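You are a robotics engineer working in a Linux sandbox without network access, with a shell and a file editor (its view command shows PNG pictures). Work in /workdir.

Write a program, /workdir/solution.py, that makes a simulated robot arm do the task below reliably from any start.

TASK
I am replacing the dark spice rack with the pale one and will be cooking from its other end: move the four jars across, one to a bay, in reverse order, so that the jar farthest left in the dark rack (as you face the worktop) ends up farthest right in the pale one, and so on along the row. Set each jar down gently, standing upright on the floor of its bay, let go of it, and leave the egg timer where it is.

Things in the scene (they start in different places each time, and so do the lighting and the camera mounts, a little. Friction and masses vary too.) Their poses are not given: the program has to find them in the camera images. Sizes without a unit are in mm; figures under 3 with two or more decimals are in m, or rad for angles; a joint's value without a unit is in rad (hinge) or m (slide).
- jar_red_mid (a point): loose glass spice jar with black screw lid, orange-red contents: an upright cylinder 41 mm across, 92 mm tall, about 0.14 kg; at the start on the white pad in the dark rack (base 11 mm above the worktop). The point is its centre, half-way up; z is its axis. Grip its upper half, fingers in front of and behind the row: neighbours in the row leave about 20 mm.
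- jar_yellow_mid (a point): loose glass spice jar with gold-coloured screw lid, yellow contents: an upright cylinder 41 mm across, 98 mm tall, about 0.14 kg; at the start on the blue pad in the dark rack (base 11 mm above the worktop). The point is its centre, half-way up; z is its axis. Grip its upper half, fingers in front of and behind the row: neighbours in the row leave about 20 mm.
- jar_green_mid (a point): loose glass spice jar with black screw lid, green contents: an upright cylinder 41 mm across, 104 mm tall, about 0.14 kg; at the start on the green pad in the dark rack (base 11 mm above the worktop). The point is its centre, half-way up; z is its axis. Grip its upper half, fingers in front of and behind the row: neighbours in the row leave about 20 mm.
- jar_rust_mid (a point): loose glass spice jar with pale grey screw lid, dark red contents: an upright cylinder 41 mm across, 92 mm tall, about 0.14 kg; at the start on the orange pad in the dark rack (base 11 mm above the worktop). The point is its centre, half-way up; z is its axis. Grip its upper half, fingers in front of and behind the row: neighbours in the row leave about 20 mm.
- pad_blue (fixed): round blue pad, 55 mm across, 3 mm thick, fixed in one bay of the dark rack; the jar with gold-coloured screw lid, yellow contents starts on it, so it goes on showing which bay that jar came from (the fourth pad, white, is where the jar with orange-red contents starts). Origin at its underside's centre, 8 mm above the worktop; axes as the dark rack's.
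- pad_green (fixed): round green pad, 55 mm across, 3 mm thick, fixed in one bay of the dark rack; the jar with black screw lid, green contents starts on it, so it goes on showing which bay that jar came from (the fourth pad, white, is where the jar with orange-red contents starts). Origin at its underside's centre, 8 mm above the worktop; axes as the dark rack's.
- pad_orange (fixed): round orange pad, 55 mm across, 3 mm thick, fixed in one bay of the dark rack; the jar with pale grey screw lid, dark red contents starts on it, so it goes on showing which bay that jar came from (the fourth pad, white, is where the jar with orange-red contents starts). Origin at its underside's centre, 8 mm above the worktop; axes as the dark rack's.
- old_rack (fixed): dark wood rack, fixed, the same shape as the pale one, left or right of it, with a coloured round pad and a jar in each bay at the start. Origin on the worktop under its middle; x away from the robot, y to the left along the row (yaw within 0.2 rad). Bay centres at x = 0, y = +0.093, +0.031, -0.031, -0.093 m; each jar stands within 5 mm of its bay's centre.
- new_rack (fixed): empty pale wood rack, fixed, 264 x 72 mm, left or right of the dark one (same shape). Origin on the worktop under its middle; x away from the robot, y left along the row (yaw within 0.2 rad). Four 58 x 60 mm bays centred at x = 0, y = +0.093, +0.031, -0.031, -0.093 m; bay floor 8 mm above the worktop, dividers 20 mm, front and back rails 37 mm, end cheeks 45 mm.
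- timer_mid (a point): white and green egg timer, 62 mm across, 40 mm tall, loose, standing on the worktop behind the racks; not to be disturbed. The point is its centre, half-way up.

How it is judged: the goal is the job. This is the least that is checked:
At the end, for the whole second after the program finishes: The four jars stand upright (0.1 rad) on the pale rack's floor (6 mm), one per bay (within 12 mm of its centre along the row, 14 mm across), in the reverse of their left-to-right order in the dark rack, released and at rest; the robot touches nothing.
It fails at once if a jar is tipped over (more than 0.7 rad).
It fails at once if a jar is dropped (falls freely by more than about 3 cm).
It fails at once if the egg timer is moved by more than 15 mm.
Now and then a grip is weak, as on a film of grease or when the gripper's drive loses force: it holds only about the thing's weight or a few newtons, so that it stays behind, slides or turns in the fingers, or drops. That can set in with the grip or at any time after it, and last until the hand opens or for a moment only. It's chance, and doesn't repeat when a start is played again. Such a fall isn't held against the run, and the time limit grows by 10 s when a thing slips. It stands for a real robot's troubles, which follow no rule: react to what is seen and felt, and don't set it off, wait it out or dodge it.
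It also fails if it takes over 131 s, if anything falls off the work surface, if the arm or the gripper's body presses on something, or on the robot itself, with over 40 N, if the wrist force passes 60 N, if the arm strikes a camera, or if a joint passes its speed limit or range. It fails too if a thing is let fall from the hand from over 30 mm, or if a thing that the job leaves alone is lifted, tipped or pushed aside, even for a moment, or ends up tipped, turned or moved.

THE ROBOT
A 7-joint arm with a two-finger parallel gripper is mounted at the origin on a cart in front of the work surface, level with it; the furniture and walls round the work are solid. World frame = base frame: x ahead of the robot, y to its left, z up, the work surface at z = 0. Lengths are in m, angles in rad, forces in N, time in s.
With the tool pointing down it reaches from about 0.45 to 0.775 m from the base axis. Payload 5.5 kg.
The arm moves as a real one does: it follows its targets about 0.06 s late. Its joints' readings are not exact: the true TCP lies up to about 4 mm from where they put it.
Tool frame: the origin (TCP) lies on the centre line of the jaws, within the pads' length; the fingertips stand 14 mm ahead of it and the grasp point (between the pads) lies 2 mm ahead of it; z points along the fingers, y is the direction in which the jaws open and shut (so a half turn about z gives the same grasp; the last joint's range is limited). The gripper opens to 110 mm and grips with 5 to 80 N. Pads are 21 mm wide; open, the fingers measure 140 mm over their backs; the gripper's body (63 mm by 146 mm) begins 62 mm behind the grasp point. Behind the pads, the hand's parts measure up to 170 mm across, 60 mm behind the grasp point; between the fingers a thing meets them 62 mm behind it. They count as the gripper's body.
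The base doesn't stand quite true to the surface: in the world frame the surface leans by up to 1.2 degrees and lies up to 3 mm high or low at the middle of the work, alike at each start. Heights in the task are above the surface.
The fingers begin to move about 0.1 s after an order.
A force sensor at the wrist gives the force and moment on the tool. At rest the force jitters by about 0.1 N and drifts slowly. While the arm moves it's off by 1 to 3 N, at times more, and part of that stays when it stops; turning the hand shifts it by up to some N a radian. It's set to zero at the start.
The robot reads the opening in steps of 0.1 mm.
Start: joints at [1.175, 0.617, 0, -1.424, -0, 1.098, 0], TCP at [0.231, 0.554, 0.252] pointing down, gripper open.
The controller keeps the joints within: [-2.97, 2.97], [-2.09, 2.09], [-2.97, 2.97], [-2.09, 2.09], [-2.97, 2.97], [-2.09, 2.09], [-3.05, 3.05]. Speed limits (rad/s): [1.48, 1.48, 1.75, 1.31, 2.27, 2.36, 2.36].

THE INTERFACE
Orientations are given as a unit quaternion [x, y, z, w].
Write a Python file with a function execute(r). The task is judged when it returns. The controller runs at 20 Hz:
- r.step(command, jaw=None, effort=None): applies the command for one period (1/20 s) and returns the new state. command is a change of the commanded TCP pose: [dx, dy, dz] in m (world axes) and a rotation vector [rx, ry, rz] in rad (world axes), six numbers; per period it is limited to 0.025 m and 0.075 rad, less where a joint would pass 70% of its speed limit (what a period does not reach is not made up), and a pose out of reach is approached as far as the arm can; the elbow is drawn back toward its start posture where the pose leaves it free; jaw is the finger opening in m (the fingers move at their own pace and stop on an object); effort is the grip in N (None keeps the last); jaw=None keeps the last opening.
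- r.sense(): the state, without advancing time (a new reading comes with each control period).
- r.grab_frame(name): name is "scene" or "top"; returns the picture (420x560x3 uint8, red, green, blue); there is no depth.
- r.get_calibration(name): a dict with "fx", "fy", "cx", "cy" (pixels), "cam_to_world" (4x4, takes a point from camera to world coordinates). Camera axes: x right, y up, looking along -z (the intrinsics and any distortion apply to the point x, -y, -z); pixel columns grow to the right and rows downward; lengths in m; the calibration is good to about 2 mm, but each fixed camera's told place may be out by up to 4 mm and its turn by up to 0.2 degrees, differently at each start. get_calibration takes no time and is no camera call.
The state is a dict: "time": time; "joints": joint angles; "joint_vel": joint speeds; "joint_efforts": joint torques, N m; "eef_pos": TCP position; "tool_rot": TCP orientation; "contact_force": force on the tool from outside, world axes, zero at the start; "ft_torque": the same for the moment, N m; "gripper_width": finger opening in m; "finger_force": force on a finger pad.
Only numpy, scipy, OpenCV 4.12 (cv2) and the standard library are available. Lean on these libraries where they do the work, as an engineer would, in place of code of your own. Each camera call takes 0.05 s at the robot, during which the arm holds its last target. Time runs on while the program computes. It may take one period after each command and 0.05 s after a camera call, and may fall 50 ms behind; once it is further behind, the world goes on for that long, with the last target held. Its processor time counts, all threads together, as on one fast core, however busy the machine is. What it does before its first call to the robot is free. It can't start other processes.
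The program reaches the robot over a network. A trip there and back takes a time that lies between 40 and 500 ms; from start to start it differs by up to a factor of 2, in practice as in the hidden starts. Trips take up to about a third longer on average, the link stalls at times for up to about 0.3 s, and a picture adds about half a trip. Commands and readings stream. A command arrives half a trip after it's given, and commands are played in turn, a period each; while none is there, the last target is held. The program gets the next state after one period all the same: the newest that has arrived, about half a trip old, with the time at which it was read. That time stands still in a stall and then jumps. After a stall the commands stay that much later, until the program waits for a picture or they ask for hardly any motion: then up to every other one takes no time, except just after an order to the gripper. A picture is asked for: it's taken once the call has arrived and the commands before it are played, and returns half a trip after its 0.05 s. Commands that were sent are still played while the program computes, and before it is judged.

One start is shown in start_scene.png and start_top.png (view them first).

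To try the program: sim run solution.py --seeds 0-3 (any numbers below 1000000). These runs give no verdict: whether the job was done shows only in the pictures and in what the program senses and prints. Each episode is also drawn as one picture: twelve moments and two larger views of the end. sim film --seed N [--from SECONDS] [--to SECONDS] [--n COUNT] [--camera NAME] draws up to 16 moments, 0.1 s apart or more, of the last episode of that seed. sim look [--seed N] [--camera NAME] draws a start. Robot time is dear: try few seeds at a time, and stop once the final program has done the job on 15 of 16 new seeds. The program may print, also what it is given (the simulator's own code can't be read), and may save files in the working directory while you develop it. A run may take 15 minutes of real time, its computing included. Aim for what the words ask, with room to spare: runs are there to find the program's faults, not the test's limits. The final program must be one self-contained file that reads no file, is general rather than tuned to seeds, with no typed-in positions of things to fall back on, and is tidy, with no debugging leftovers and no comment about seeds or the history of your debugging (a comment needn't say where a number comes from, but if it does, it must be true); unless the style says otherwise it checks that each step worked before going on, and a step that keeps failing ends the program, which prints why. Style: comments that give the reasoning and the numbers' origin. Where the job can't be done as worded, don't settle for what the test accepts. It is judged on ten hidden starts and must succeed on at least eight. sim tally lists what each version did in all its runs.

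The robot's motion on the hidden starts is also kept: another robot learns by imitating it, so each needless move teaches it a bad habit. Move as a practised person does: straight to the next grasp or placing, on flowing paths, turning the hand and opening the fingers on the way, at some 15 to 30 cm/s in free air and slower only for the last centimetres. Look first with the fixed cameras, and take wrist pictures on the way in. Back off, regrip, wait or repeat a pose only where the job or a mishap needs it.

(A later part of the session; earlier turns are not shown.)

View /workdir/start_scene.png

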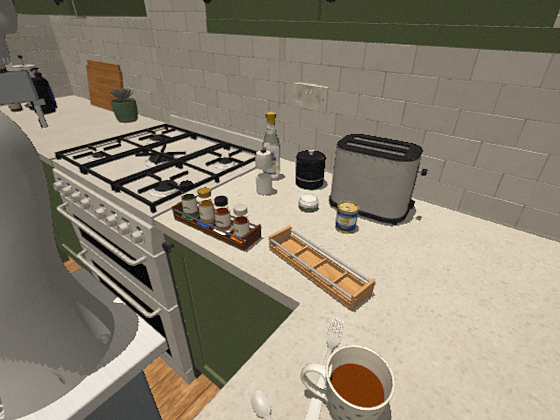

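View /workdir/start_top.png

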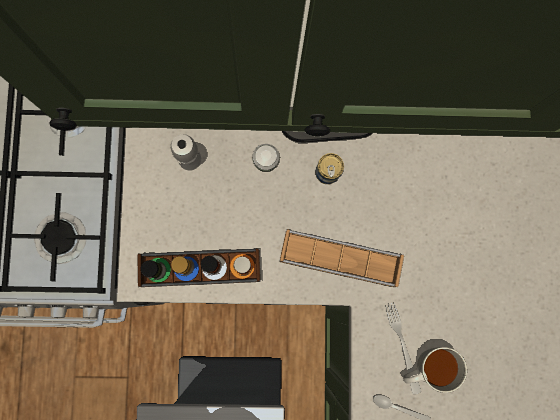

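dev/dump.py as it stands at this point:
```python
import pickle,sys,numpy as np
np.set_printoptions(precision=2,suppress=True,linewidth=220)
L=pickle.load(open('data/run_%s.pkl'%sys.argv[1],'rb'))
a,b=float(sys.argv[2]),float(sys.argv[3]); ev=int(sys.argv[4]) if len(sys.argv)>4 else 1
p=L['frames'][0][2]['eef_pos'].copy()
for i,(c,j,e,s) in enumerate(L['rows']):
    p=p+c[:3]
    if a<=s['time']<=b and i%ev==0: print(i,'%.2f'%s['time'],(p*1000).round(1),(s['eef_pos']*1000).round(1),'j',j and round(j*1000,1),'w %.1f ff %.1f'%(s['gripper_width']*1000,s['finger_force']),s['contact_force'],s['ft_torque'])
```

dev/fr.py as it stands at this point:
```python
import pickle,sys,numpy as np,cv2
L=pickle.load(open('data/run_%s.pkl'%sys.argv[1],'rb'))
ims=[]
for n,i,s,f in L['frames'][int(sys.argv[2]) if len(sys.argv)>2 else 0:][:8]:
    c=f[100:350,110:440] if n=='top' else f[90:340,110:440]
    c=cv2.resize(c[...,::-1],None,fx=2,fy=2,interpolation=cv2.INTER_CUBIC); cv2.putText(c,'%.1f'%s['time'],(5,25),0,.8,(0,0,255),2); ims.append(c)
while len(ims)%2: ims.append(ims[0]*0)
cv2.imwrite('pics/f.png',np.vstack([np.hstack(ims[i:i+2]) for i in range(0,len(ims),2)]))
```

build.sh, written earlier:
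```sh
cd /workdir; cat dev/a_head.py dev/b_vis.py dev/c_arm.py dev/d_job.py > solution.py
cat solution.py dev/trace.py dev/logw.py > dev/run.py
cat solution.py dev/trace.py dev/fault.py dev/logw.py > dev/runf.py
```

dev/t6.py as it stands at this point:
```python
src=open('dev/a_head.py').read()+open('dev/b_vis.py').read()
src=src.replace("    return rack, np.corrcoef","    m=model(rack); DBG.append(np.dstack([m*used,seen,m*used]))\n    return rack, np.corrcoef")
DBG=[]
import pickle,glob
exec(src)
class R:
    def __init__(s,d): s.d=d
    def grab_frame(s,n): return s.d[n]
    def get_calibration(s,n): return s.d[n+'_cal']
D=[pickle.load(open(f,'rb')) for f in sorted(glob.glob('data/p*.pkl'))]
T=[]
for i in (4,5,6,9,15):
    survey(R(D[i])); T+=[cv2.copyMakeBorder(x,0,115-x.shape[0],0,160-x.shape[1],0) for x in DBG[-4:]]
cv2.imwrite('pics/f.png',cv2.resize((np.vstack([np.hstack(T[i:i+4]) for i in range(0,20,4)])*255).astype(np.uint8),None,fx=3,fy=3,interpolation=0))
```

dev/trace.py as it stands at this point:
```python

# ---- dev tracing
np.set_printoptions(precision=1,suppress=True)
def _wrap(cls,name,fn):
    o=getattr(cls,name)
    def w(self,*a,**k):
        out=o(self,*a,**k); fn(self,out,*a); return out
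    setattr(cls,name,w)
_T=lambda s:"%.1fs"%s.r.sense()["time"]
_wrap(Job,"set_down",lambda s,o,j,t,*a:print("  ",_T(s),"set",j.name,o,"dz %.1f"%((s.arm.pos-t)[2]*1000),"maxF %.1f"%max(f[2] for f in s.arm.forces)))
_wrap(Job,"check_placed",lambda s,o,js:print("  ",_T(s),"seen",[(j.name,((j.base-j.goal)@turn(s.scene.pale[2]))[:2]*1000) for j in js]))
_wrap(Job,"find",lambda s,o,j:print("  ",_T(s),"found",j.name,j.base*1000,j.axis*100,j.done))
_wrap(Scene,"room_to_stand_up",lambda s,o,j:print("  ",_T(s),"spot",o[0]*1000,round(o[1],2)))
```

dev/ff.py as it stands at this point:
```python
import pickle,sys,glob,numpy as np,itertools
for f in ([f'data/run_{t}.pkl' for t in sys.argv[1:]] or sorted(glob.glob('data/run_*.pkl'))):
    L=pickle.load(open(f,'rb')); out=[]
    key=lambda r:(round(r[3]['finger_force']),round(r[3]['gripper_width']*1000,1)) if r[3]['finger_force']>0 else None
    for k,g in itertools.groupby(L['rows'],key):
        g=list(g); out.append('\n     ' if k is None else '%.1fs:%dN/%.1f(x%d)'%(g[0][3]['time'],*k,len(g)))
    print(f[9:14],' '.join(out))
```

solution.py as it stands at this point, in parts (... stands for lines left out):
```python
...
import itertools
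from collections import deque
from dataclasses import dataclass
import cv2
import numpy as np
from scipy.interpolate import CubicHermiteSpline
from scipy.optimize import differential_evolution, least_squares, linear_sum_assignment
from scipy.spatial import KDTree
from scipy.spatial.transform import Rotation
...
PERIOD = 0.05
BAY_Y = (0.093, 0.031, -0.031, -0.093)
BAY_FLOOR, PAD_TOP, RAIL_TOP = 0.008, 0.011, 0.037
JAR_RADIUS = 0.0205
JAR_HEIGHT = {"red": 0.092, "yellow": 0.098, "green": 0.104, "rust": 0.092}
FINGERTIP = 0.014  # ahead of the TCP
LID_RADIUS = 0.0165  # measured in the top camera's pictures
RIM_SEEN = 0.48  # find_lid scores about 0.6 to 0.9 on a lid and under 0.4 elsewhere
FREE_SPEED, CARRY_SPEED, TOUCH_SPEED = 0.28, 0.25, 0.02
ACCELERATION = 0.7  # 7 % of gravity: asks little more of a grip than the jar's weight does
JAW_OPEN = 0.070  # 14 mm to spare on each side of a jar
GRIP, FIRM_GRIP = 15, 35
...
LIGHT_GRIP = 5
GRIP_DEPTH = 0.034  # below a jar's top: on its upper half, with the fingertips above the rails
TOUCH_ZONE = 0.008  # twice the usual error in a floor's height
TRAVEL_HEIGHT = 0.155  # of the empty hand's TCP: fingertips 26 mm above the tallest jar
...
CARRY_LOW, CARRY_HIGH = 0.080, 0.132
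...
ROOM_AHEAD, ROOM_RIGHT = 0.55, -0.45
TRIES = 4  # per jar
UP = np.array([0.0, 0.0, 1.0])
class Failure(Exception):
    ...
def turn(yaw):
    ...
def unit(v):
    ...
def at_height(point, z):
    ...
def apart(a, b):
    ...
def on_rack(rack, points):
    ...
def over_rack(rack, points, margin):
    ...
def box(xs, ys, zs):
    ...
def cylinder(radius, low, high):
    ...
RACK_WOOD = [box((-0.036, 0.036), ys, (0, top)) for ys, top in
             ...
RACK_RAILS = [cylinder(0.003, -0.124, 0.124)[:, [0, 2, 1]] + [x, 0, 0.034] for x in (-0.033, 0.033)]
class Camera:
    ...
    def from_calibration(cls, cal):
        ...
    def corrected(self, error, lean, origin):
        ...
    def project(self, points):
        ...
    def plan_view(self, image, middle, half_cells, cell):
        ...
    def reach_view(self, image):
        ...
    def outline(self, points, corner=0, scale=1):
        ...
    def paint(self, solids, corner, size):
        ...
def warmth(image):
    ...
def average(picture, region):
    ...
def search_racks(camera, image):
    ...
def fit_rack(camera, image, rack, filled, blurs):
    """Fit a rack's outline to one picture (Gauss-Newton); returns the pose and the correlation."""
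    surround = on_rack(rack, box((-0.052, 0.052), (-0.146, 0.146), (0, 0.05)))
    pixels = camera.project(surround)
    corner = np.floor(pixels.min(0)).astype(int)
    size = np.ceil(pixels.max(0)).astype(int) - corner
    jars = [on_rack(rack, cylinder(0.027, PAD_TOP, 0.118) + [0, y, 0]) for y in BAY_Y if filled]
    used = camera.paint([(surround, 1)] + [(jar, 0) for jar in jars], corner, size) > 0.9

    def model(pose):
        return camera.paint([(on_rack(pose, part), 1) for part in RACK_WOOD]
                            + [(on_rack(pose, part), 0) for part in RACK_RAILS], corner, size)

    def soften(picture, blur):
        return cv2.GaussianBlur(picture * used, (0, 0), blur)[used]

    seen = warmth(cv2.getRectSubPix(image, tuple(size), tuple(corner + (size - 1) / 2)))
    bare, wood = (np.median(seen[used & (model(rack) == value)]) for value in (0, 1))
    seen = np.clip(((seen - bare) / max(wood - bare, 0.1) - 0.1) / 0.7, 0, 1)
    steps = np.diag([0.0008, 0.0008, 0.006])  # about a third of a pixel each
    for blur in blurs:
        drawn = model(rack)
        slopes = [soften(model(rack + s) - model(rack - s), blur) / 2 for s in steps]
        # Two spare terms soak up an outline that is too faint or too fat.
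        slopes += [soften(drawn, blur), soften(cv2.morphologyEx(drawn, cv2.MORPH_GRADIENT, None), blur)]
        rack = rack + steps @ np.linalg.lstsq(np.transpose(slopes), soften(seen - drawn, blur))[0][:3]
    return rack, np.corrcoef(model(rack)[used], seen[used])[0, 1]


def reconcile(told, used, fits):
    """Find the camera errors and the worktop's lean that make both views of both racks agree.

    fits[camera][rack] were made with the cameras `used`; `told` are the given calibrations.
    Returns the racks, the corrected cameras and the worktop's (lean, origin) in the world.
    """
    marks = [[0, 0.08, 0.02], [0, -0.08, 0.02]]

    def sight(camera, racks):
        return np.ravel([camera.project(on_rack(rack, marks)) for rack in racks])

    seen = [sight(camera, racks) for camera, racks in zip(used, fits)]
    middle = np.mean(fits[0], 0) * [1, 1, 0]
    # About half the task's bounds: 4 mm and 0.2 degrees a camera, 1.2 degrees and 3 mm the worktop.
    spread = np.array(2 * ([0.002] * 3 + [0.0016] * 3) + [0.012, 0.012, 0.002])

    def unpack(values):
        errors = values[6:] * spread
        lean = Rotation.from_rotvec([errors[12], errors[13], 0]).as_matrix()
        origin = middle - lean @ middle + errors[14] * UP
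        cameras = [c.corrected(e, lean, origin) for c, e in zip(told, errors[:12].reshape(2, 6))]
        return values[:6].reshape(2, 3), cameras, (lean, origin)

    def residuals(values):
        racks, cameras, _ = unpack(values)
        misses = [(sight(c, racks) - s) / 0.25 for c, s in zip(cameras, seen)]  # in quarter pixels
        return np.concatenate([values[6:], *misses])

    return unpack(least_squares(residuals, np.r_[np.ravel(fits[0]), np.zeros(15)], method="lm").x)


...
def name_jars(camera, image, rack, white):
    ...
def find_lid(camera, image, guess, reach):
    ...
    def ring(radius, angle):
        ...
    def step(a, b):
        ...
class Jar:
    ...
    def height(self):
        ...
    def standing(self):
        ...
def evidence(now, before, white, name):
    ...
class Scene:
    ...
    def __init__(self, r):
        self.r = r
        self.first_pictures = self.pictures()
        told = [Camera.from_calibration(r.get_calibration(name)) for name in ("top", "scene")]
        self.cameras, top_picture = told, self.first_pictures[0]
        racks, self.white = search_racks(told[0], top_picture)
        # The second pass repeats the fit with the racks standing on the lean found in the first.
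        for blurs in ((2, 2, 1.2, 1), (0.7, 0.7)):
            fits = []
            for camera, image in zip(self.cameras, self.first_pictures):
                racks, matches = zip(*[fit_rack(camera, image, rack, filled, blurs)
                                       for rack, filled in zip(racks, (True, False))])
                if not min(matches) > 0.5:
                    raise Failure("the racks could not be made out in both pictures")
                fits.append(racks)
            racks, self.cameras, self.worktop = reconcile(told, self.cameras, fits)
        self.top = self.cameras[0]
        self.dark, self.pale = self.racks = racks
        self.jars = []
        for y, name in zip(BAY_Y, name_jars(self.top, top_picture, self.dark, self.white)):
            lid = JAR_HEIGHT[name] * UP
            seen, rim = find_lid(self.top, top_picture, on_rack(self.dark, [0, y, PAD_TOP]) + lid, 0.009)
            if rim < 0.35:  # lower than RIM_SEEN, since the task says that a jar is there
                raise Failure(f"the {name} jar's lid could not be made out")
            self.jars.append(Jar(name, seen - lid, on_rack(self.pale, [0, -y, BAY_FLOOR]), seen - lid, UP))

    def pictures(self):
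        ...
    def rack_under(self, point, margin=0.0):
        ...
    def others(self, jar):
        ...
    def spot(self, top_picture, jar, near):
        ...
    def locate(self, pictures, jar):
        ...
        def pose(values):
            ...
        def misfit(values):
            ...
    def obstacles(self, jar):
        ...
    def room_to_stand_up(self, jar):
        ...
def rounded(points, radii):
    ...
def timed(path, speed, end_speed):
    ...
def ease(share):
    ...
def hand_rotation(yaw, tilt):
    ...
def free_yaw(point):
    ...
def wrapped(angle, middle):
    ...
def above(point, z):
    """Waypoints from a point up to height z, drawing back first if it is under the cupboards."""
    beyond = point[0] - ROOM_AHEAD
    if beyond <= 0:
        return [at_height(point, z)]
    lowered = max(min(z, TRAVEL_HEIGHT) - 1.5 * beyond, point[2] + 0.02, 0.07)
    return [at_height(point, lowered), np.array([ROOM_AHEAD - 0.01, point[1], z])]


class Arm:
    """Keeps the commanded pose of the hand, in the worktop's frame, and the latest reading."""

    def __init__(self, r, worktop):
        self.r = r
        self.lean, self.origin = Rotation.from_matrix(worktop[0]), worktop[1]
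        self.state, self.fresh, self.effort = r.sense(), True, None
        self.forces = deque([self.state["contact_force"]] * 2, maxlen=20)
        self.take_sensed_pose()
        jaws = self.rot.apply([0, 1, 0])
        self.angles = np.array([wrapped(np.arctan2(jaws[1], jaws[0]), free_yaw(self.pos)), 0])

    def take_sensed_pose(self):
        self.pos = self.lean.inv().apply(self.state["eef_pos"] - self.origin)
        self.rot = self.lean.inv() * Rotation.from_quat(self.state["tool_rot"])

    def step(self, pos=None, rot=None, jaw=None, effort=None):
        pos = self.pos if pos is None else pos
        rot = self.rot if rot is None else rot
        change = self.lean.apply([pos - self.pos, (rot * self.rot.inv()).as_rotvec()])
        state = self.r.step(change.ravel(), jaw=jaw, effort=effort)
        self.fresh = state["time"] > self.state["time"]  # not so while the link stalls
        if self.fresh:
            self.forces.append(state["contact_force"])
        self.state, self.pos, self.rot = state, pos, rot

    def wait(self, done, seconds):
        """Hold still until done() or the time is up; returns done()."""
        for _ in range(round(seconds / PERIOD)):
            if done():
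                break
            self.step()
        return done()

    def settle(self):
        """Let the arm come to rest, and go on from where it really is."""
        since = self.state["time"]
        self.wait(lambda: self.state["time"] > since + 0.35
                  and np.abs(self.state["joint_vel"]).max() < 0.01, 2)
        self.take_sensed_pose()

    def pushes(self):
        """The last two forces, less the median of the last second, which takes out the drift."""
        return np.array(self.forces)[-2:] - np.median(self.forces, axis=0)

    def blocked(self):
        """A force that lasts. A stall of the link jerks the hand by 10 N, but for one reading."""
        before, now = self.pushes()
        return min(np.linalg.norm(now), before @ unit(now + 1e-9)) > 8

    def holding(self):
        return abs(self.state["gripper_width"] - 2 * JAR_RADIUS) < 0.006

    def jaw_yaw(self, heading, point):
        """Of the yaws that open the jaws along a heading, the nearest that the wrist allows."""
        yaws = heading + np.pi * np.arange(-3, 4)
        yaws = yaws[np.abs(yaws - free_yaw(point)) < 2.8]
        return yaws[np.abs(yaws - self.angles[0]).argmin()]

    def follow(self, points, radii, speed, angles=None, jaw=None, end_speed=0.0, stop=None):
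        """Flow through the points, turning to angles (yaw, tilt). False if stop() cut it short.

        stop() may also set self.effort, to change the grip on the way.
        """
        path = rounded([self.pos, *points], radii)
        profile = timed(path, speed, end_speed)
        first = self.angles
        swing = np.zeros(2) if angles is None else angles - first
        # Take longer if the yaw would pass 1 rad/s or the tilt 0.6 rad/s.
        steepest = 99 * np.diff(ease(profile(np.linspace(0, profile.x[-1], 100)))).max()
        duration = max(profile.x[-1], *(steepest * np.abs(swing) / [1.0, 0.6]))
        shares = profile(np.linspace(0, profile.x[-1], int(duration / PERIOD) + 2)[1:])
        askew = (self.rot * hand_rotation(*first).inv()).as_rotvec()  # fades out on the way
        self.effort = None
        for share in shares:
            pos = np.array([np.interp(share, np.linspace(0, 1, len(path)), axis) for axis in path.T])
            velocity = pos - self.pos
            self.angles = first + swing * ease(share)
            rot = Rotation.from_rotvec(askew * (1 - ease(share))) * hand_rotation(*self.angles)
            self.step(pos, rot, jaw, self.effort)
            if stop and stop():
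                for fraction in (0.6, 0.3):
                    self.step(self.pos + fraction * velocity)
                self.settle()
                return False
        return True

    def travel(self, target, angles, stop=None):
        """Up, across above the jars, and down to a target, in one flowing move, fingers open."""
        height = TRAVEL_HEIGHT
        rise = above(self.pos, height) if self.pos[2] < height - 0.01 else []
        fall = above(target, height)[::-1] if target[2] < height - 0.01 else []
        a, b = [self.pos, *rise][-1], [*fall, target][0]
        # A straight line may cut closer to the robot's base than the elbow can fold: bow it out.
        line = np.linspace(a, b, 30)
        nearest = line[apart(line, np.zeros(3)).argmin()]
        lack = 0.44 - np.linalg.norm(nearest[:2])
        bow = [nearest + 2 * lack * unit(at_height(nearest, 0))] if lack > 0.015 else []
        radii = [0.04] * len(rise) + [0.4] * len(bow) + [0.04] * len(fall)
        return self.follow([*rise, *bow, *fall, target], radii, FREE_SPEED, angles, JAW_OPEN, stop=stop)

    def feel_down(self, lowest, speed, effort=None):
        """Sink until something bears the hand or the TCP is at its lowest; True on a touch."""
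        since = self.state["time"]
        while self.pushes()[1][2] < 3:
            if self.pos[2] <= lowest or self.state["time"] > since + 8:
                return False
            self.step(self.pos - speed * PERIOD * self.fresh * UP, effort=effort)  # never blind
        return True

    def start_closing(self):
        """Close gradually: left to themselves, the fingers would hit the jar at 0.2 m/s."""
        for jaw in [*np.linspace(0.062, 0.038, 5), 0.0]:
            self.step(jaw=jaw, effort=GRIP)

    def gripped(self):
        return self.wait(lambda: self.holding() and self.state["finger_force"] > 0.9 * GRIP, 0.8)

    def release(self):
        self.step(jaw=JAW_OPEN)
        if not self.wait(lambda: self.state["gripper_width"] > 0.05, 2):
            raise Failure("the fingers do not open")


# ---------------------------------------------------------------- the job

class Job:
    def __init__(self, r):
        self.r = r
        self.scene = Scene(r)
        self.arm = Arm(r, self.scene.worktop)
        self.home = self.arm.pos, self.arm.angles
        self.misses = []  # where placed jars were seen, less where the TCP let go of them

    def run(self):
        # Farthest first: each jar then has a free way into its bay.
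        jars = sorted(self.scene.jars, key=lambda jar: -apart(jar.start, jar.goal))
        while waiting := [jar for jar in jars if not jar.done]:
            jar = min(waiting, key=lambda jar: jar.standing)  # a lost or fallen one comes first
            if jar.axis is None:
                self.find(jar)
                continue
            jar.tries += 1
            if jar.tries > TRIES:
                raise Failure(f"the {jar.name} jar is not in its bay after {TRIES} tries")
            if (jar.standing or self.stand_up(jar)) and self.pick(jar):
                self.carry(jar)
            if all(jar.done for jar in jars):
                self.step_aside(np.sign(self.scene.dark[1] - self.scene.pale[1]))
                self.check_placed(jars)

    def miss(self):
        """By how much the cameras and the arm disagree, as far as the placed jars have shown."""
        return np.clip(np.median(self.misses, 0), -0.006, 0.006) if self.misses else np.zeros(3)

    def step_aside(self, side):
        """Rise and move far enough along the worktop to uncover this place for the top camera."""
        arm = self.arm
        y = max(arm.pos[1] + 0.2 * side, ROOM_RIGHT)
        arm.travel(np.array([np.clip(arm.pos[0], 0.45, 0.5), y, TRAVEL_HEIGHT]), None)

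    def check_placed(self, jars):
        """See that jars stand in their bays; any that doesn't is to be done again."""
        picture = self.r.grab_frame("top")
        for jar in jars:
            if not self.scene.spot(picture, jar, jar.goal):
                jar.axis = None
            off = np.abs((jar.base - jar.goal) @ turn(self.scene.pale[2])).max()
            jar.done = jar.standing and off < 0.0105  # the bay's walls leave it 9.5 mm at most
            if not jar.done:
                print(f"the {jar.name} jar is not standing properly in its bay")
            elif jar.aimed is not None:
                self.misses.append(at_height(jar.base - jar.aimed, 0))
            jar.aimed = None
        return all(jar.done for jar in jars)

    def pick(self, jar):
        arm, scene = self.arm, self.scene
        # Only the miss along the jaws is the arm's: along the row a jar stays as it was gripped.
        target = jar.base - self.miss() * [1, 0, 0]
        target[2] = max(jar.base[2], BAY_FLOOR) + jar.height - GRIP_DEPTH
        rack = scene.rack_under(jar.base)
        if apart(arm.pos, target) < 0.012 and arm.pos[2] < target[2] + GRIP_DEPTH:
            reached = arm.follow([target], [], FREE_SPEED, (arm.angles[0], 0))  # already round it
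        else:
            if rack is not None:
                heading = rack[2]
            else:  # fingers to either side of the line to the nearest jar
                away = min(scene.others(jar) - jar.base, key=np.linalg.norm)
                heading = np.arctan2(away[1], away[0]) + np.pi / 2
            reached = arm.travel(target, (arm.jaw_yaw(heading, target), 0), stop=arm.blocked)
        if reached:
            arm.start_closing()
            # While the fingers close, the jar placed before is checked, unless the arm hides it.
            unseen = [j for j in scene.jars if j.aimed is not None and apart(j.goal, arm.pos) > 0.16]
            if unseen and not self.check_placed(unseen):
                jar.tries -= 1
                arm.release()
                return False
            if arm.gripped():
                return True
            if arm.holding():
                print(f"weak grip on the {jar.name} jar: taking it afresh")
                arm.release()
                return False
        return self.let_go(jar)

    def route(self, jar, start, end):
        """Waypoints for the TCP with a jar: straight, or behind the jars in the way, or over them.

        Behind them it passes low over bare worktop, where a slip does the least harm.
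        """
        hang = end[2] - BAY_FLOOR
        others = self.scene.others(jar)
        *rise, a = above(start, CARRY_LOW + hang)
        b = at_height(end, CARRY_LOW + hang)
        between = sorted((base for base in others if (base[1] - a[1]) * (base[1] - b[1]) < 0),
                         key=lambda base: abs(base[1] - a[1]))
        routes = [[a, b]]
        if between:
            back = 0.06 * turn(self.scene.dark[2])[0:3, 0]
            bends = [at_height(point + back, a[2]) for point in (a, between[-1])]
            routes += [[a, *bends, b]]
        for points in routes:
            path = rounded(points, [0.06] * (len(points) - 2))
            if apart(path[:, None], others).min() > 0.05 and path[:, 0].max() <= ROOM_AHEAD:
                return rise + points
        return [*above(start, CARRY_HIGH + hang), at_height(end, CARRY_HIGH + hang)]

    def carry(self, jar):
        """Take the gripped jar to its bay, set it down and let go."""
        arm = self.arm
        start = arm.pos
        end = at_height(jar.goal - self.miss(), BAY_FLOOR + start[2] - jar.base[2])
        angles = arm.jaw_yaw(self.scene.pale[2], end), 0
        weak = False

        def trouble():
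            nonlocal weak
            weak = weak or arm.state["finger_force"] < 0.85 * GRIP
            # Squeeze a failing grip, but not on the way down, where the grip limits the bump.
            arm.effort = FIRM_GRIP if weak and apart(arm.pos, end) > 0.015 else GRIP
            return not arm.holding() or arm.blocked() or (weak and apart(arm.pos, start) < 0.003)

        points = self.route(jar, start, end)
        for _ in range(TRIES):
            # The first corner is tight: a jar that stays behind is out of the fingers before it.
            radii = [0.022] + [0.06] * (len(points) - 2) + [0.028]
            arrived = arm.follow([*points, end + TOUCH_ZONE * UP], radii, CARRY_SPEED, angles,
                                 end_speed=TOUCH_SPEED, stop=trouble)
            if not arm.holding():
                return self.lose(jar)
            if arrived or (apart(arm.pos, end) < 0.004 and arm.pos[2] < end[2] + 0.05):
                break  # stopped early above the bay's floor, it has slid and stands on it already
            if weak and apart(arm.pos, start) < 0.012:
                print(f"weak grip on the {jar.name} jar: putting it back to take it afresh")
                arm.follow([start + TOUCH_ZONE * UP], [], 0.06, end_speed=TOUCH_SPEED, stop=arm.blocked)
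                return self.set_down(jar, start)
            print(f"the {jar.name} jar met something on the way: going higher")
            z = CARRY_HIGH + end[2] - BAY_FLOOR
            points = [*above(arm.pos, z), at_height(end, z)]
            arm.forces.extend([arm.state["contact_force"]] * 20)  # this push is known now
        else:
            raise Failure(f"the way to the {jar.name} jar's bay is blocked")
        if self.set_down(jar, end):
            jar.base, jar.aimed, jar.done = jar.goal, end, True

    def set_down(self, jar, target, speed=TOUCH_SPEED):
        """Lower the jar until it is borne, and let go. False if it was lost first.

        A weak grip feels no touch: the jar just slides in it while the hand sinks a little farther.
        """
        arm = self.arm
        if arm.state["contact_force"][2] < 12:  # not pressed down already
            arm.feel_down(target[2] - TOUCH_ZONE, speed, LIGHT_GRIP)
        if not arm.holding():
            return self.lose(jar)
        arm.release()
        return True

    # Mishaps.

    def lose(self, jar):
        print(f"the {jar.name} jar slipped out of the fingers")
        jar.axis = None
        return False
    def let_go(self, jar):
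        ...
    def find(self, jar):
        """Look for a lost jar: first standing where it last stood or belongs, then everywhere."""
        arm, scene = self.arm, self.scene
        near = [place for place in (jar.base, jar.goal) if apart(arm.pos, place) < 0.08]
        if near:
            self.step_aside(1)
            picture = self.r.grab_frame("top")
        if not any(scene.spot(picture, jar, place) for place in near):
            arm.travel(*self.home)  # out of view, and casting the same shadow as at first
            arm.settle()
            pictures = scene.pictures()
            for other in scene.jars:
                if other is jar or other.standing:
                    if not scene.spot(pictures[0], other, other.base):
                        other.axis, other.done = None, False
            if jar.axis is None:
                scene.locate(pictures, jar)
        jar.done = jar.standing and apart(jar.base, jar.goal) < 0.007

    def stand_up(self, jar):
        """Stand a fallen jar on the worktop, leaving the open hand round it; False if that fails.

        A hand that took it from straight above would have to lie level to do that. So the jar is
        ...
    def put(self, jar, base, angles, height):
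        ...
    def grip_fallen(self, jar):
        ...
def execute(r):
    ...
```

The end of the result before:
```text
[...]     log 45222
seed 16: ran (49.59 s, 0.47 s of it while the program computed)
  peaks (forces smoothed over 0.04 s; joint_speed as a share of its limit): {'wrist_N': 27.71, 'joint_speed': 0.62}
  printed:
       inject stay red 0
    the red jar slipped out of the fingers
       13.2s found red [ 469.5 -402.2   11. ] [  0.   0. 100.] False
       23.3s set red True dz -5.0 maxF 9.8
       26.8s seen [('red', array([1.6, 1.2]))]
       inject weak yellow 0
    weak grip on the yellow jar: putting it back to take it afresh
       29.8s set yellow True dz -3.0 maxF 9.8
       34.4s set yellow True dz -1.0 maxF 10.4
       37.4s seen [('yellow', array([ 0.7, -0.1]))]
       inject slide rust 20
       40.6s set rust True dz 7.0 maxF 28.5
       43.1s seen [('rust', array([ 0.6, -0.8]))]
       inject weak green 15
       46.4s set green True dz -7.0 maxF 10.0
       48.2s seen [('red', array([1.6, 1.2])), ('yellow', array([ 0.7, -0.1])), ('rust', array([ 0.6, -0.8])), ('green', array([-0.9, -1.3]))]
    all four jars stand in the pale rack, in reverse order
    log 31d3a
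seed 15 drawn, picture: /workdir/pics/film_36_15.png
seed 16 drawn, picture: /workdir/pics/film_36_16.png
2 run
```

```bash
cd /workdir; python3 dev/ff.py 8caac c1ec1; python3 dev/dump.py 8caac 27.4 28.9; python3 dev/fr.py 31d3a 2
```

View /workdir/pics/f.png

```text
8caac 
      5.1s:1N/43.9(x1) 5.2s:15N/39.7(x73) 8.8s:5N/39.9(x14) 
      12.8s:15N/39.7(x63) 16.0s:5N/39.9(x21) 
      19.9s:15N/39.7(x58) 22.8s:5N/39.9(x15) 
      26.1s:15N/39.7(x52) 
     
c1ec1 
      5.1s:15N/39.7(x76) 8.9s:5N/39.9(x15) 
      13.1s:15N/39.7(x68) 16.4s:5N/39.9(x18) 
      20.4s:15N/39.7(x61) 23.4s:5N/39.9(x18) 
      26.8s:15N/39.7(x41) 28.9s:5N/39.9(x16) 
     
522 27.43 [487.7 -47.8 112. ] [486.9 -53.6 129.9] j None w 39.7 ff 15.0 [0.4  2.85 0.75] [ 0.14  0.02 -0.01]
523 27.48 [487.7 -47.7 105.5] [487.6 -49.5 122.2] j None w 39.7 ff 15.0 [ 0.68  2.7  -1.07] [ 0.17 -0.02 -0.  ]
524 27.53 [487.7 -47.6 100. ] [487.8 -48.  114.7] j None w 39.7 ff 15.0 [ 0.55  0.92 -2.38] [ 0.1   0.   -0.01]
525 27.58 [487.8 -47.6  95.3] [487.7 -47.6 107.7] j None w 39.7 ff 15.0 [ 0.84  0.68 -3.11] [0.02 0.03 0.  ]
526 27.63 [487.8 -47.5  91.3] [487.6 -47.5 101.8] j None w 39.7 ff 15.0 [ 0.32  0.55 -2.8 ] [-0.02  0.03 -0.01]
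527 27.68 [487.8 -47.5  87.9] [487.6 -47.5  96.8] j None w 39.7 ff 15.0 [-0.3   0.97 -2.01] [-0.01  0.01 -0.01]
528 27.73 [487.8 -47.5  85.1] [487.6 -47.5  92.6] j None w 39.7 ff 15.0 [-0.78  0.12 -2.09] [-0.01  0.02 -0.  ]
529 27.77 [487.8 -47.4  82.6] [487.7 -47.5  89.6] j None w 39.7 ff 15.0 [-0.55  0.65 -2.21] [-0.02  0.01 -0.01]
530 27.83 [487.8 -47.4  80.6] [487.7 -47.5  86. ] j None w 39.7 ff 15.0 [-0.7   0.71 -2.34] [-0.01  0.02 -0.02]
531 27.88 [487.8 -47.4  78.8] [487.7 -47.5  83.4] j None w 39.7 ff 15.0 [ 0.07  0.74 -2.47] [-0.01  0.02 -0.01]
532 27.93 [487.8 -47.4  77.3] [487.7 -47.4  81.6] j None w 39.7 ff 15.0 [-0.09  0.23 -2.14] [ 0.    0.01 -0.01]
533 27.98 [487.8 -47.3  76.1] [487.8 -47.4  79.4] j None w 39.7 ff 15.0 [ 4.15 -0.36 28.2 ] [-0.14 -0.72 -0.02]
534 28.03 [487.8 -47.3  75. ] [488.2 -47.4  78.3] j None w 39.7 ff 15.0 [-3.36 -0.2  29.43] [-0.04  0.87 -0.  ]
535 28.07 [487.8 -47.3  74.3] [488.2 -47.4  77.2] j None w 39.7 ff 15.0 [-3.51  0.04 29.45] [-0.02  0.9  -0.01]
536 28.13 [487.8 -47.3  74. ] [488.2 -47.4  75.9] j None w 39.7 ff 15.0 [-3.87  0.21 28.9 ] [-0.05  0.9  -0.01]
537 28.18 [487.8 -47.3  74. ] [488.2 -47.4  75.3] j None w 39.7 ff 15.0 [-3.8   0.64 29.  ] [-0.03  0.89 -0.01]
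538 28.23 [487.8 -47.3  74. ] [488.2 -47.4  74.7] j None w 39.7 ff 15.0 [-3.99  0.6  30.28] [-0.03  0.87 -0.01]
539 28.28 [487.8 -47.3  74. ] [488.2 -47.4  74.6] j None w 39.7 ff 15.0 [-4.49  0.56 33.13] [-0.04  1.09 -0.01]
540 28.34 [487.8 -47.3  74. ] [488.2 -47.4  74.6] j None w 39.7 ff 15.0 [-4.41  0.53 31.75] [-0.04  1.06 -0.  ]
541 28.38 [487.8 -47.3  74. ] [488.2 -47.4  74.6] j None w 39.7 ff 15.0 [-4.35  0.65 31.45] [-0.03  1.05 -0.02]
542 28.43 [487.8 -47.3  74. ] [488.2 -47.4  74.6] j None w 39.7 ff 15.0 [-4.44  0.51 31.22] [-0.03  1.06 -0.01]
543 28.48 [487.8 -47.3  74. ] [488.2 -47.4  74.6] j None w 39.7 ff 15.0 [-4.28  0.53 31.25] [-0.03  1.05 -0.02]
544 28.53 [487.8 -47.3  74. ] [488.2 -47.4  74.6] j None w 39.7 ff 15.0 [-4.34  0.49 31.26] [-0.04  1.07 -0.01]
545 28.58 [487.8 -47.3  74. ] [488.2 -47.4  74.6] j 70.0 w 39.7 ff 15.0 [-4.38  0.52 31.2 ] [-0.04  1.05 -0.02]
546 28.64 [487.8 -47.3  74. ] [488.2 -47.4  74.6] j None w 39.7 ff 15.0 [-4.3   0.37 31.21] [-0.03  1.05  0.  ]
547 28.68 [487.8 -47.3  74. ] [488.2 -47.4  74.6] j None w 39.7 ff 15.0 [-4.4   0.47 31.15] [-0.05  1.06 -0.02]
548 28.73 [487.8 -47.3  74. ] [488.1 -47.4  74.4] j None w 44.5 ff 0.0 [ 0.46  0.58 -0.08] [-0.01 -0.03 -0.  ]
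549 28.78 [487.8 -47.3  74. ] [487.9 -47.3  74.1] j None w 58.7 ff 0.0 [ 0.    0.41 -0.43] [-0.01  0.02 -0.01]
550 28.83 [487.8 -47.3  74.9] [487.8 -47.3  74.1] j 70.0 w 66.1 ff 0.0 [ 0.21  0.29 -0.23] [-0.01  0.01 -0.  ]
551 28.83 [487.8 -47.4  77.5] [487.8 -47.3  74.1] j 70.0 w 66.1 ff 0.0 [ 0.21  0.29 -0.23] [-0.01  0.01 -0.  ]
552 28.83 [487.8 -47.4  81.8] [487.8 -47.3  74.1] j 70.0 w 66.1 ff 0.0 [ 0.21  0.29 -0.23] [-0.01  0.01 -0.  ]
553 28.83 [487.8 -47.5  87.8] [487.8 -47.3  74.1] j 70.0 w 66.1 ff 0.0 [ 0.21  0.29 -0.23] [-0.01  0.01 -0.  ]
554 28.83 [487.8 -47.6  95.6] [487.8 -47.3  74.1] j 70.0 w 66.1 ff 0.0 [ 0.21  0.29 -0.23] [-0.01  0.01 -0.  ]
```

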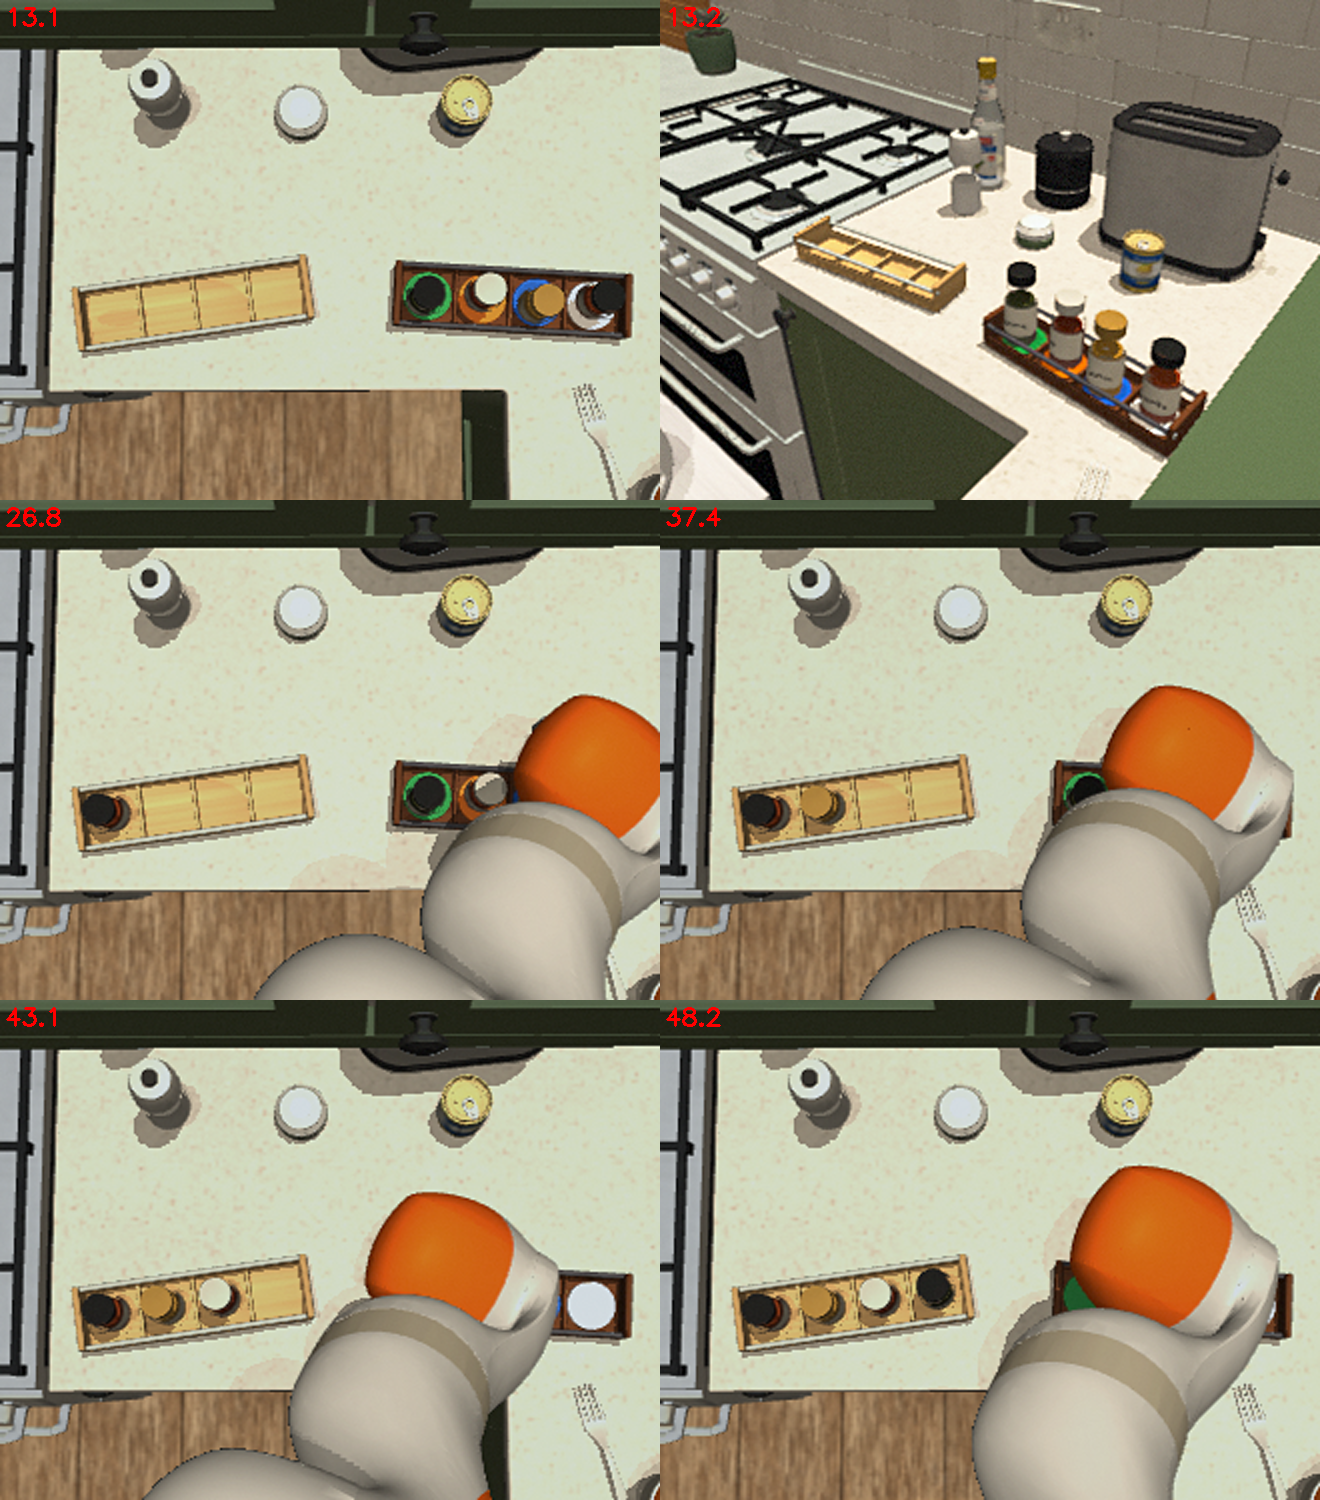

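```bash
cd /workdir; python3 - <<'E'
s=open('dev/b_vis.py').read()
s=s.replace('''    used = camera.paint([(surround, 1)] + [(jar, 0) for jar in jars], corner, size) > 0.9
''','''    used = camera.paint([(surround, 1)] + [(jar, 0) for jar in jars], corner, size) > 0.9
    crop = cv2.getRectSubPix(image, tuple(size), tuple(corner + (size - 1) / 2))
    # A green cupboard beside the scene camera may hide part of a rack.
    green = (crop[..., 1] > 1.1 * crop[..., 0] + 3).astype(np.uint8)
    used &= cv2.dilate(cv2.medianBlur(green, 5), np.ones((5, 5))) == 0
''')
s=s.replace("    seen = warmth(cv2.getRectSubPix(image, tuple(size), tuple(corner + (size - 1) / 2)))\n","    if np.count_nonzero(used & (model(rack) == 1)) < 50:\n        return rack, 0.0\n    seen = warmth(crop)\n")
s=s.replace("def reconcile(told, used, fits):","def reconcile(told, used, fits, trusted):")
s=s.replace('''    fits[camera][rack] were made with the cameras `used`; `told` are the given calibrations.
''','''    fits[camera][rack] were made with the cameras `used`, and count where they are `trusted`;
    `told` are the given calibrations.
''')
s=s.replace('''        return np.ravel([camera.project(on_rack(rack, marks)) for rack in racks])''','''        return np.array([camera.project(on_rack(rack, marks)) for rack in racks])''')
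s=s.replace('''        misses = [(sight(c, racks) - s) / 0.25 for c, s in zip(cameras, seen)]  # in quarter pixels
        return np.concatenate([values[6:], *misses])''','''        misses = np.array([sight(camera, racks) for camera in cameras]) - seen
        return np.r_[values[6:], misses[trusted].ravel() / 0.25]  # a fit is good to a quarter pixel''')
old=s[s.index("            fits = []\n"):s.index("        self.top = self.cameras[0]")]
new='''            fits, matches = np.zeros((2, 2, 3)), np.zeros((2, 2))
            for c, k in np.ndindex(2, 2):  # the scene camera starts from the top camera's result
                fits[c, k], matches[c, k] = fit_rack(self.cameras[c], self.first_pictures[c],
                                                     fits[0, k] if c else racks[k], k == 0, blurs)
            trusted = (matches > 0.65) & (apart(fits, fits[0]) < 0.02)
            if not trusted[0].all():
                raise Failure("the two racks could not be made out from above")
            racks, self.cameras, self.worktop = reconcile(told, self.cameras, fits, trusted)
'''
s=s.replace(old,new)
open('dev/b_vis.py','w').write(s)

s=open('dev/c_arm.py').read()
s=s.replace('''        self.forces = deque([self.state["contact_force"]] * 2, maxlen=20)
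''','''        self.idle_forces = deque([self.state["contact_force"]], maxlen=20)
        self.pushes = deque([np.zeros(3)] * 2, maxlen=2)
''')
s=s.replace('''            self.forces.append(state["contact_force"])
''','''            # The sensor's zero wanders by some N, so it is taken from the last second in free air.
            self.pushes.append(state["contact_force"] - np.median(self.idle_forces, axis=0))
            if np.linalg.norm(self.pushes[1]) < 5:
                self.idle_forces.append(state["contact_force"])
''')
s=s[:s.index("    def pushes(self)")]+s[s.index("    def blocked"):]
s=s.replace("before, now = self.pushes()","before, now = self.pushes").replace("self.pushes()[1][2]","self.pushes[1][2]")
open('dev/c_arm.py','w').write(s)

s=open('dev/d_job.py').read()
old=s[s.index("        weak = False\n"):s.index("    # Mishaps.")]
new='''        weak = False

        def trouble():
            nonlocal weak
            # Squeeze a failing grip, but not on the way down, where the grip limits the bump.
            if apart(arm.pos, end) > 0.015:
                weak = weak or arm.state["finger_force"] < 0.85 * GRIP
                arm.effort = FIRM_GRIP if weak else GRIP
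            else:  # ease off early enough for a jar that has slid 2 cm
                arm.effort = LIGHT_GRIP if arm.pos[2] < end[2] + 0.028 else GRIP
            return not arm.holding() or arm.blocked() or (weak and apart(arm.pos, start) < 0.003)

        points = self.route(jar, start, end)
        for _ in range(TRIES):
            # The first corner is tight: a jar that stays behind is out of the fingers before it.
            radii = [0.022] + [0.06] * (len(points) - 2) + [0.028]
            arrived = arm.follow([*points, end + TOUCH_ZONE * UP], radii, CARRY_SPEED, angles,
                                 end_speed=TOUCH_SPEED, stop=trouble)
            if not arm.holding():
                return self.lose(jar)
            if arrived or (apart(arm.pos, end) < 0.004 and arm.pos[2] < end[2] + 0.05):
                break  # if stopped early, the jar has slid in the fingers and stands already
            if weak and apart(arm.pos, start) < 0.012:
                print(f"weak grip on the {jar.name} jar: putting it back to take it afresh")
                arm.step(effort=GRIP)
                arm.follow([at_height(start, arm.pos[2]), start + TOUCH_ZONE * UP], [0.01], 0.06,
                           end_speed=TOUCH_SPEED, stop=arm.blocked)
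                return self.set_down(jar, start)
            print(f"the {jar.name} jar met something on the way: going higher")
            z = CARRY_HIGH + end[2] - BAY_FLOOR
            arm.follow([arm.pos + 0.01 * unit(arm.pushes[1] + UP) + 0.015 * UP], [], 0.1)
            points = [*above(arm.pos, z), at_height(end, z)]
        else:
            raise Failure(f"the way to the {jar.name} jar's bay is blocked")
        if self.set_down(jar, end):
            jar.base, jar.aimed, jar.done = jar.goal, end, True

    def set_down(self, jar, target, speed=TOUCH_SPEED):
        """Lower the jar until it is borne, and let go. False if it was lost first.

        A weak grip feels no touch: the jar just slides in it while the hand sinks a little farther.
        """
        self.arm.feel_down(target[2] - TOUCH_ZONE, speed, LIGHT_GRIP)
        if not self.arm.holding():
            return self.lose(jar)
        self.arm.release()
        return True

'''
s=s.replace(old,new)
old=s[s.index("    def step_aside"):s.index("    def check_placed")]
new='''    def step_aside(self, place, side):
        """Rise and move far enough along the row to uncover a place for the top camera."""
        x = np.clip(self.arm.pos[0], 0.45, 0.5)
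        self.arm.travel(np.array([x, max(place[1] + 0.21 * side, ROOM_RIGHT), TRAVEL_HEIGHT]), None)

'''
s=s.replace(old,new)
s=s.replace("self.step_aside(np.sign(self.scene.dark[1] - self.scene.pale[1]))","self.step_aside(jars[-1].goal, np.sign(self.scene.dark[1] - self.scene.pale[1]))")
s=s.replace("if apart(arm.pos, place) < 0.08]","if apart(arm.pos, place) < 0.11]").replace("            self.step_aside(1)\n","            self.step_aside(max(near, key=lambda place: place[1]), 1)\n")
s=s.replace('''            if jar.axis is None:
                self.find(jar)
                continue
            jar.tries += 1
            if jar.tries > TRIES:
                raise Failure(f"the {jar.name} jar is not in its bay after {TRIES} tries")
            if (jar.standing or self.stand_up(jar)) and self.pick(jar):
                self.carry(jar)
''','''            if jar.axis is None:
                self.find(jar)
            elif jar.tries == TRIES:
                raise Failure(f"the {jar.name} jar is not in its bay after {TRIES} tries")
            else:
                jar.tries += 1
                if (jar.standing or self.stand_up(jar)) and self.pick(jar):
                    self.carry(jar)
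''')
open('dev/d_job.py','w').write(s)
s=open('dev/trace.py').read()
s=s.replace('"maxF %.1f"%max(f[2] for f in s.arm.forces)','"maxF %.1f"%max(x[3]["contact_force"][2] for x in s.r.rows[-20:])')
open('dev/trace.py','w').write(s)
E
sh dev/build.sh
cat > dev/t11.py <<'E'
import pickle,glob,time
exec(open('solution.py').read())
np.set_printoptions(precision=1,suppress=True,linewidth=200)
class R:
    def __init__(s,L): s.L=L
    def grab_frame(s,n): return next(f[3] for f in s.L['frames'] if f[0]==n)
    def get_calibration(s,n): return s.L['cal'][n]
fr=fit_rack; M=[]
def fit_rack(*a):
    p,q=fr(*a); M.append(q); return p,q
for f in sorted(glob.glob('data/run_*.pkl')):
    L=pickle.load(open(f,'rb')); S=Scene(R(L))
    print(f,np.array(M[-8:])*100,Rotation.from_matrix(S.worktop[0]).as_rotvec()*1000,(S.top.pos-S.worktop[0].T@(L['cal']['top']['cam_to_world'][:3,3]-S.worktop[1]))*1000,L['cal']['scene']['cam_to_world'][:3,3]*1000)
E
python3 dev/t11.py
echo '{0:("drop",None),2:("drop",None)}' > dev/plan.txt; sim run dev/runf.py --seeds 17-19
```

```text
data/run_2975a.pkl [94.1 98.1 85.2 92.  94.6 98.3 85.5 93. ] [16.9  4.5  0. ] [-1.2  1.   0.3] [ -11.9 -583.7  501.3]
data/run_2f809.pkl [93.2 98.5 84.3 92.2 94.9 98.5 82.9 93.1] [19.1  4.6  0. ] [-0.5 -0.   0.7] [  -7.9 -581.7  490.7]
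data/run_31d3a.pkl [91.7 98.  87.2 93.7 93.9 98.2 87.6 91.9] [11.7 -0.1  0. ] [0.3 0.6 0.9] [ -11.9 -588.6  510.6]
data/run_45222.pkl [91.1 96.2 91.1 91.5 91.1 96.3 86.5 93.9] [23.9  3.5  0. ] [ 0.7 -1.1  0.5] [ -25.8 -568.9  490. ]
data/run_5ab68.pkl [92.1 97.1 87.3 93.5 92.4 97.1 85.7 92.4] [ 6.3 -0.3  0. ] [ 0.  -0.4  1.1] [  -2.  -555.3  493.2]
data/run_613b2.pkl [93.7 98.5 81.7 94.6 94.4 98.4 84.7 93.7] [12.9 -0.8  0. ] [ 0.6 -1.6  1.2] [   7.4 -563.9  495.5]
data/run_83b4f.pkl [91.8 97.6 93.4 93.5 92.6 97.9 90.  93.5] [13.1  1.1  0. ] [0.8 0.3 0.4] [ -23.9 -563.7  512.5]
data/run_8caac.pkl [92.8 98.4 87.4 93.7 94.4 98.6 88.2 91.9] [12.8 -1.7  0. ] [ 0.1 -0.4  1.2] [  -1.7 -567.7  490.7]
data/run_8f3cf.pkl [90.3 96.8 92.9 93.6 94.3 97.  90.7 93.5] [9.3 1.4 0. ] [ 0.1 -0.5  1. ] [   3.7 -561.3  515.4]
data/run_a62e4.pkl [89.9 98.7 93.3 92.5 92.5 98.9 88.  93.2] [18.9 -1.   0. ] [0.3 0.1 0.8] [ -21.  -562.3  490.4]
data/run_b69a7.pkl [92.4 98.9 85.2 93.1 95.5 98.8 85.6 92. ] [6.8 0.7 0. ] [-0.5  1.1  0.4] [  -3.  -572.6  505.5]
data/run_bf6f5.pkl [93.5 98.3 88.7 92.3 94.6 98.4 85.2 93.2] [13.8  3.6  0. ] [0.4 0.3 0.3] [ -20.2 -558.8  513.5]
data/run_c1ec1.pkl [93.  98.8 85.2 93.7 95.1 98.8 87.4 92.8] [10.7 -0.6  0. ] [-0.7  0.5  0.8] [  -2.5 -565.2  494.1]
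data/run_cd14d.pkl [92.9 98.1 78.2 89.9 94.  98.4 81.7 90.3] [12.9 -1.5  0. ] [-1.9  0.1  1.7] [ -10.1 -550.6  492.7]
data/run_e1f8e.pkl [89.4 96.7 93.8 94.1 91.1 96.9 90.6 94.9] [14.2  3.6  0. ] [0.6 1.2 0.2] [   9.4 -555.9  516.7]
data/run_e64e8.pkl [91.7 98.3 83.8 92.  91.4 98.2 84.  90.9] [7.6 1.7 0. ] [-0.3 -1.2  1.1] [   8.8 -568.4  508.4]
data/run_f49d8.pkl [93.4 98.3 86.5 92.8 94.9 98.5 91.5 91.8] [14.3 -1.1  0. ] [-0.8  0.2  0.6] [ -21.3 -576.6  489. ]
seed 17: stopped at 14.68 s: the program stopped with an error, or used up its computing time (14.68 s, 0.29 s of it while the program computed)
  peaks (forces smoothed over 0.04 s; joint_speed as a share of its limit): {'wrist_N': 7.87, 'joint_speed': 0.59}
  printed:
    Traceback (most recent call last):
      File "/workdir/dev/runf.py", line 979, in execute
        try: _execute(L)
             ~~~~~~~~^^^
      File "/workdir/dev/runf.py", line 923, in execute
        Job(r).run()
        ~~~~~~~~~~^^
      File "/workdir/dev/runf.py", line 666, in run
        self.find(jar)
        ~~~~~~~~~^^^^^
      File "/workdir/dev/runf.py", line 933, in w
        out=o(self,*a,**k); fn(self,out,*a); return out
      File "/workdir/dev/runf.py", line 837, in find
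        scene.locate(pictures, jar)
        ~~~~~~~~~~~~^^^^^^^^^^^^^^^
      File "/workdir/dev/runf.py", line 422, in locate
        best = differential_evolution(misfit, bounds, "rand1bin", 60, 10, recombination=0.9, polish=False, rng=0)
    ValueError: Please select a valid mutation strategy
       inject drop red 49
    the red jar slipped out of the fingers
    log d6925
seed 18: stopped at 13.11 s: the program stopped with an error, or used up its computing time (13.11 s, 0.29 s of it while the program computed)
  peaks (forces smoothed over 0.04 s; joint_speed as a share of its limit): {'wrist_N': 7.37, 'joint_speed': 0.5}
  printed:
    Traceback (most recent call last):
      File "/workdir/dev/runf.py", line 979, in execute
        try: _execute(L)
             ~~~~~~~~^^^
      File "/workdir/dev/runf.py", line 923, in execute
        Job(r).run()
        ~~~~~~~~~~^^
      File "/workdir/dev/runf.py", line 666, in run
        self.find(jar)
        ~~~~~~~~~^^^^^
      File "/workdir/dev/runf.py", line 933, in w
        out=o(self,*a,**k); fn(self,out,*a); return out
      File "/workdir/dev/runf.py", line 837, in find
        scene.locate(pictures, jar)
        ~~~~~~~~~~~~^^^^^^^^^^^^^^^
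      File "/workdir/dev/runf.py", line 422, in locate
        best = differential_evolution(misfit, bounds, "rand1bin", 60, 10, recombination=0.9, polish=False, rng=0)
    ValueError: Please select a valid mutation strategy
       inject drop green 53
    the green jar slipped out of the fingers
    log 9fabb
seed 19: stopped at 13.72 s: the program stopped with an error, or used up its computing time (13.72 s, 0.28 s of it while the program computed)
  peaks (forces smoothed over 0.04 s; joint_speed as a share of its limit): {'wrist_N': 7.92, 'joint_speed': 0.48}
  printed:
    Traceback (most recent call last):
      File "/workdir/dev/runf.py", line 979, in execute
        try: _execute(L)
             ~~~~~~~~^^^
      File "/workdir/dev/runf.py", line 923, in execute
        Job(r).run()
        ~~~~~~~~~~^^
      File "/workdir/dev/runf.py", line 666, in run
        self.find(jar)
        ~~~~~~~~~^^^^^
      File "/workdir/dev/runf.py", line 933, in w
        out=o(self,*a,**k); fn(self,out,*a); return out
      File "/workdir/dev/runf.py", line 837, in find
        scene.locate(pictures, jar)
        ~~~~~~~~~~~~^^^^^^^^^^^^^^^
      File "/workdir/dev/runf.py", line 422, in locate
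        best = differential_evolution(misfit, bounds, "rand1bin", 60, 10, recombination=0.9, polish=False, rng=0)
    ValueError: Please select a valid mutation strategy
       inject drop green 38
    the green jar slipped out of the fingers
    log 96c3d
seed 17 drawn, picture: /workdir/pics/film_39_17.png
seed 18 drawn, picture: /workdir/pics/film_39_18.png
seed 19 drawn, picture: /workdir/pics/film_39_19.png
3 run
```

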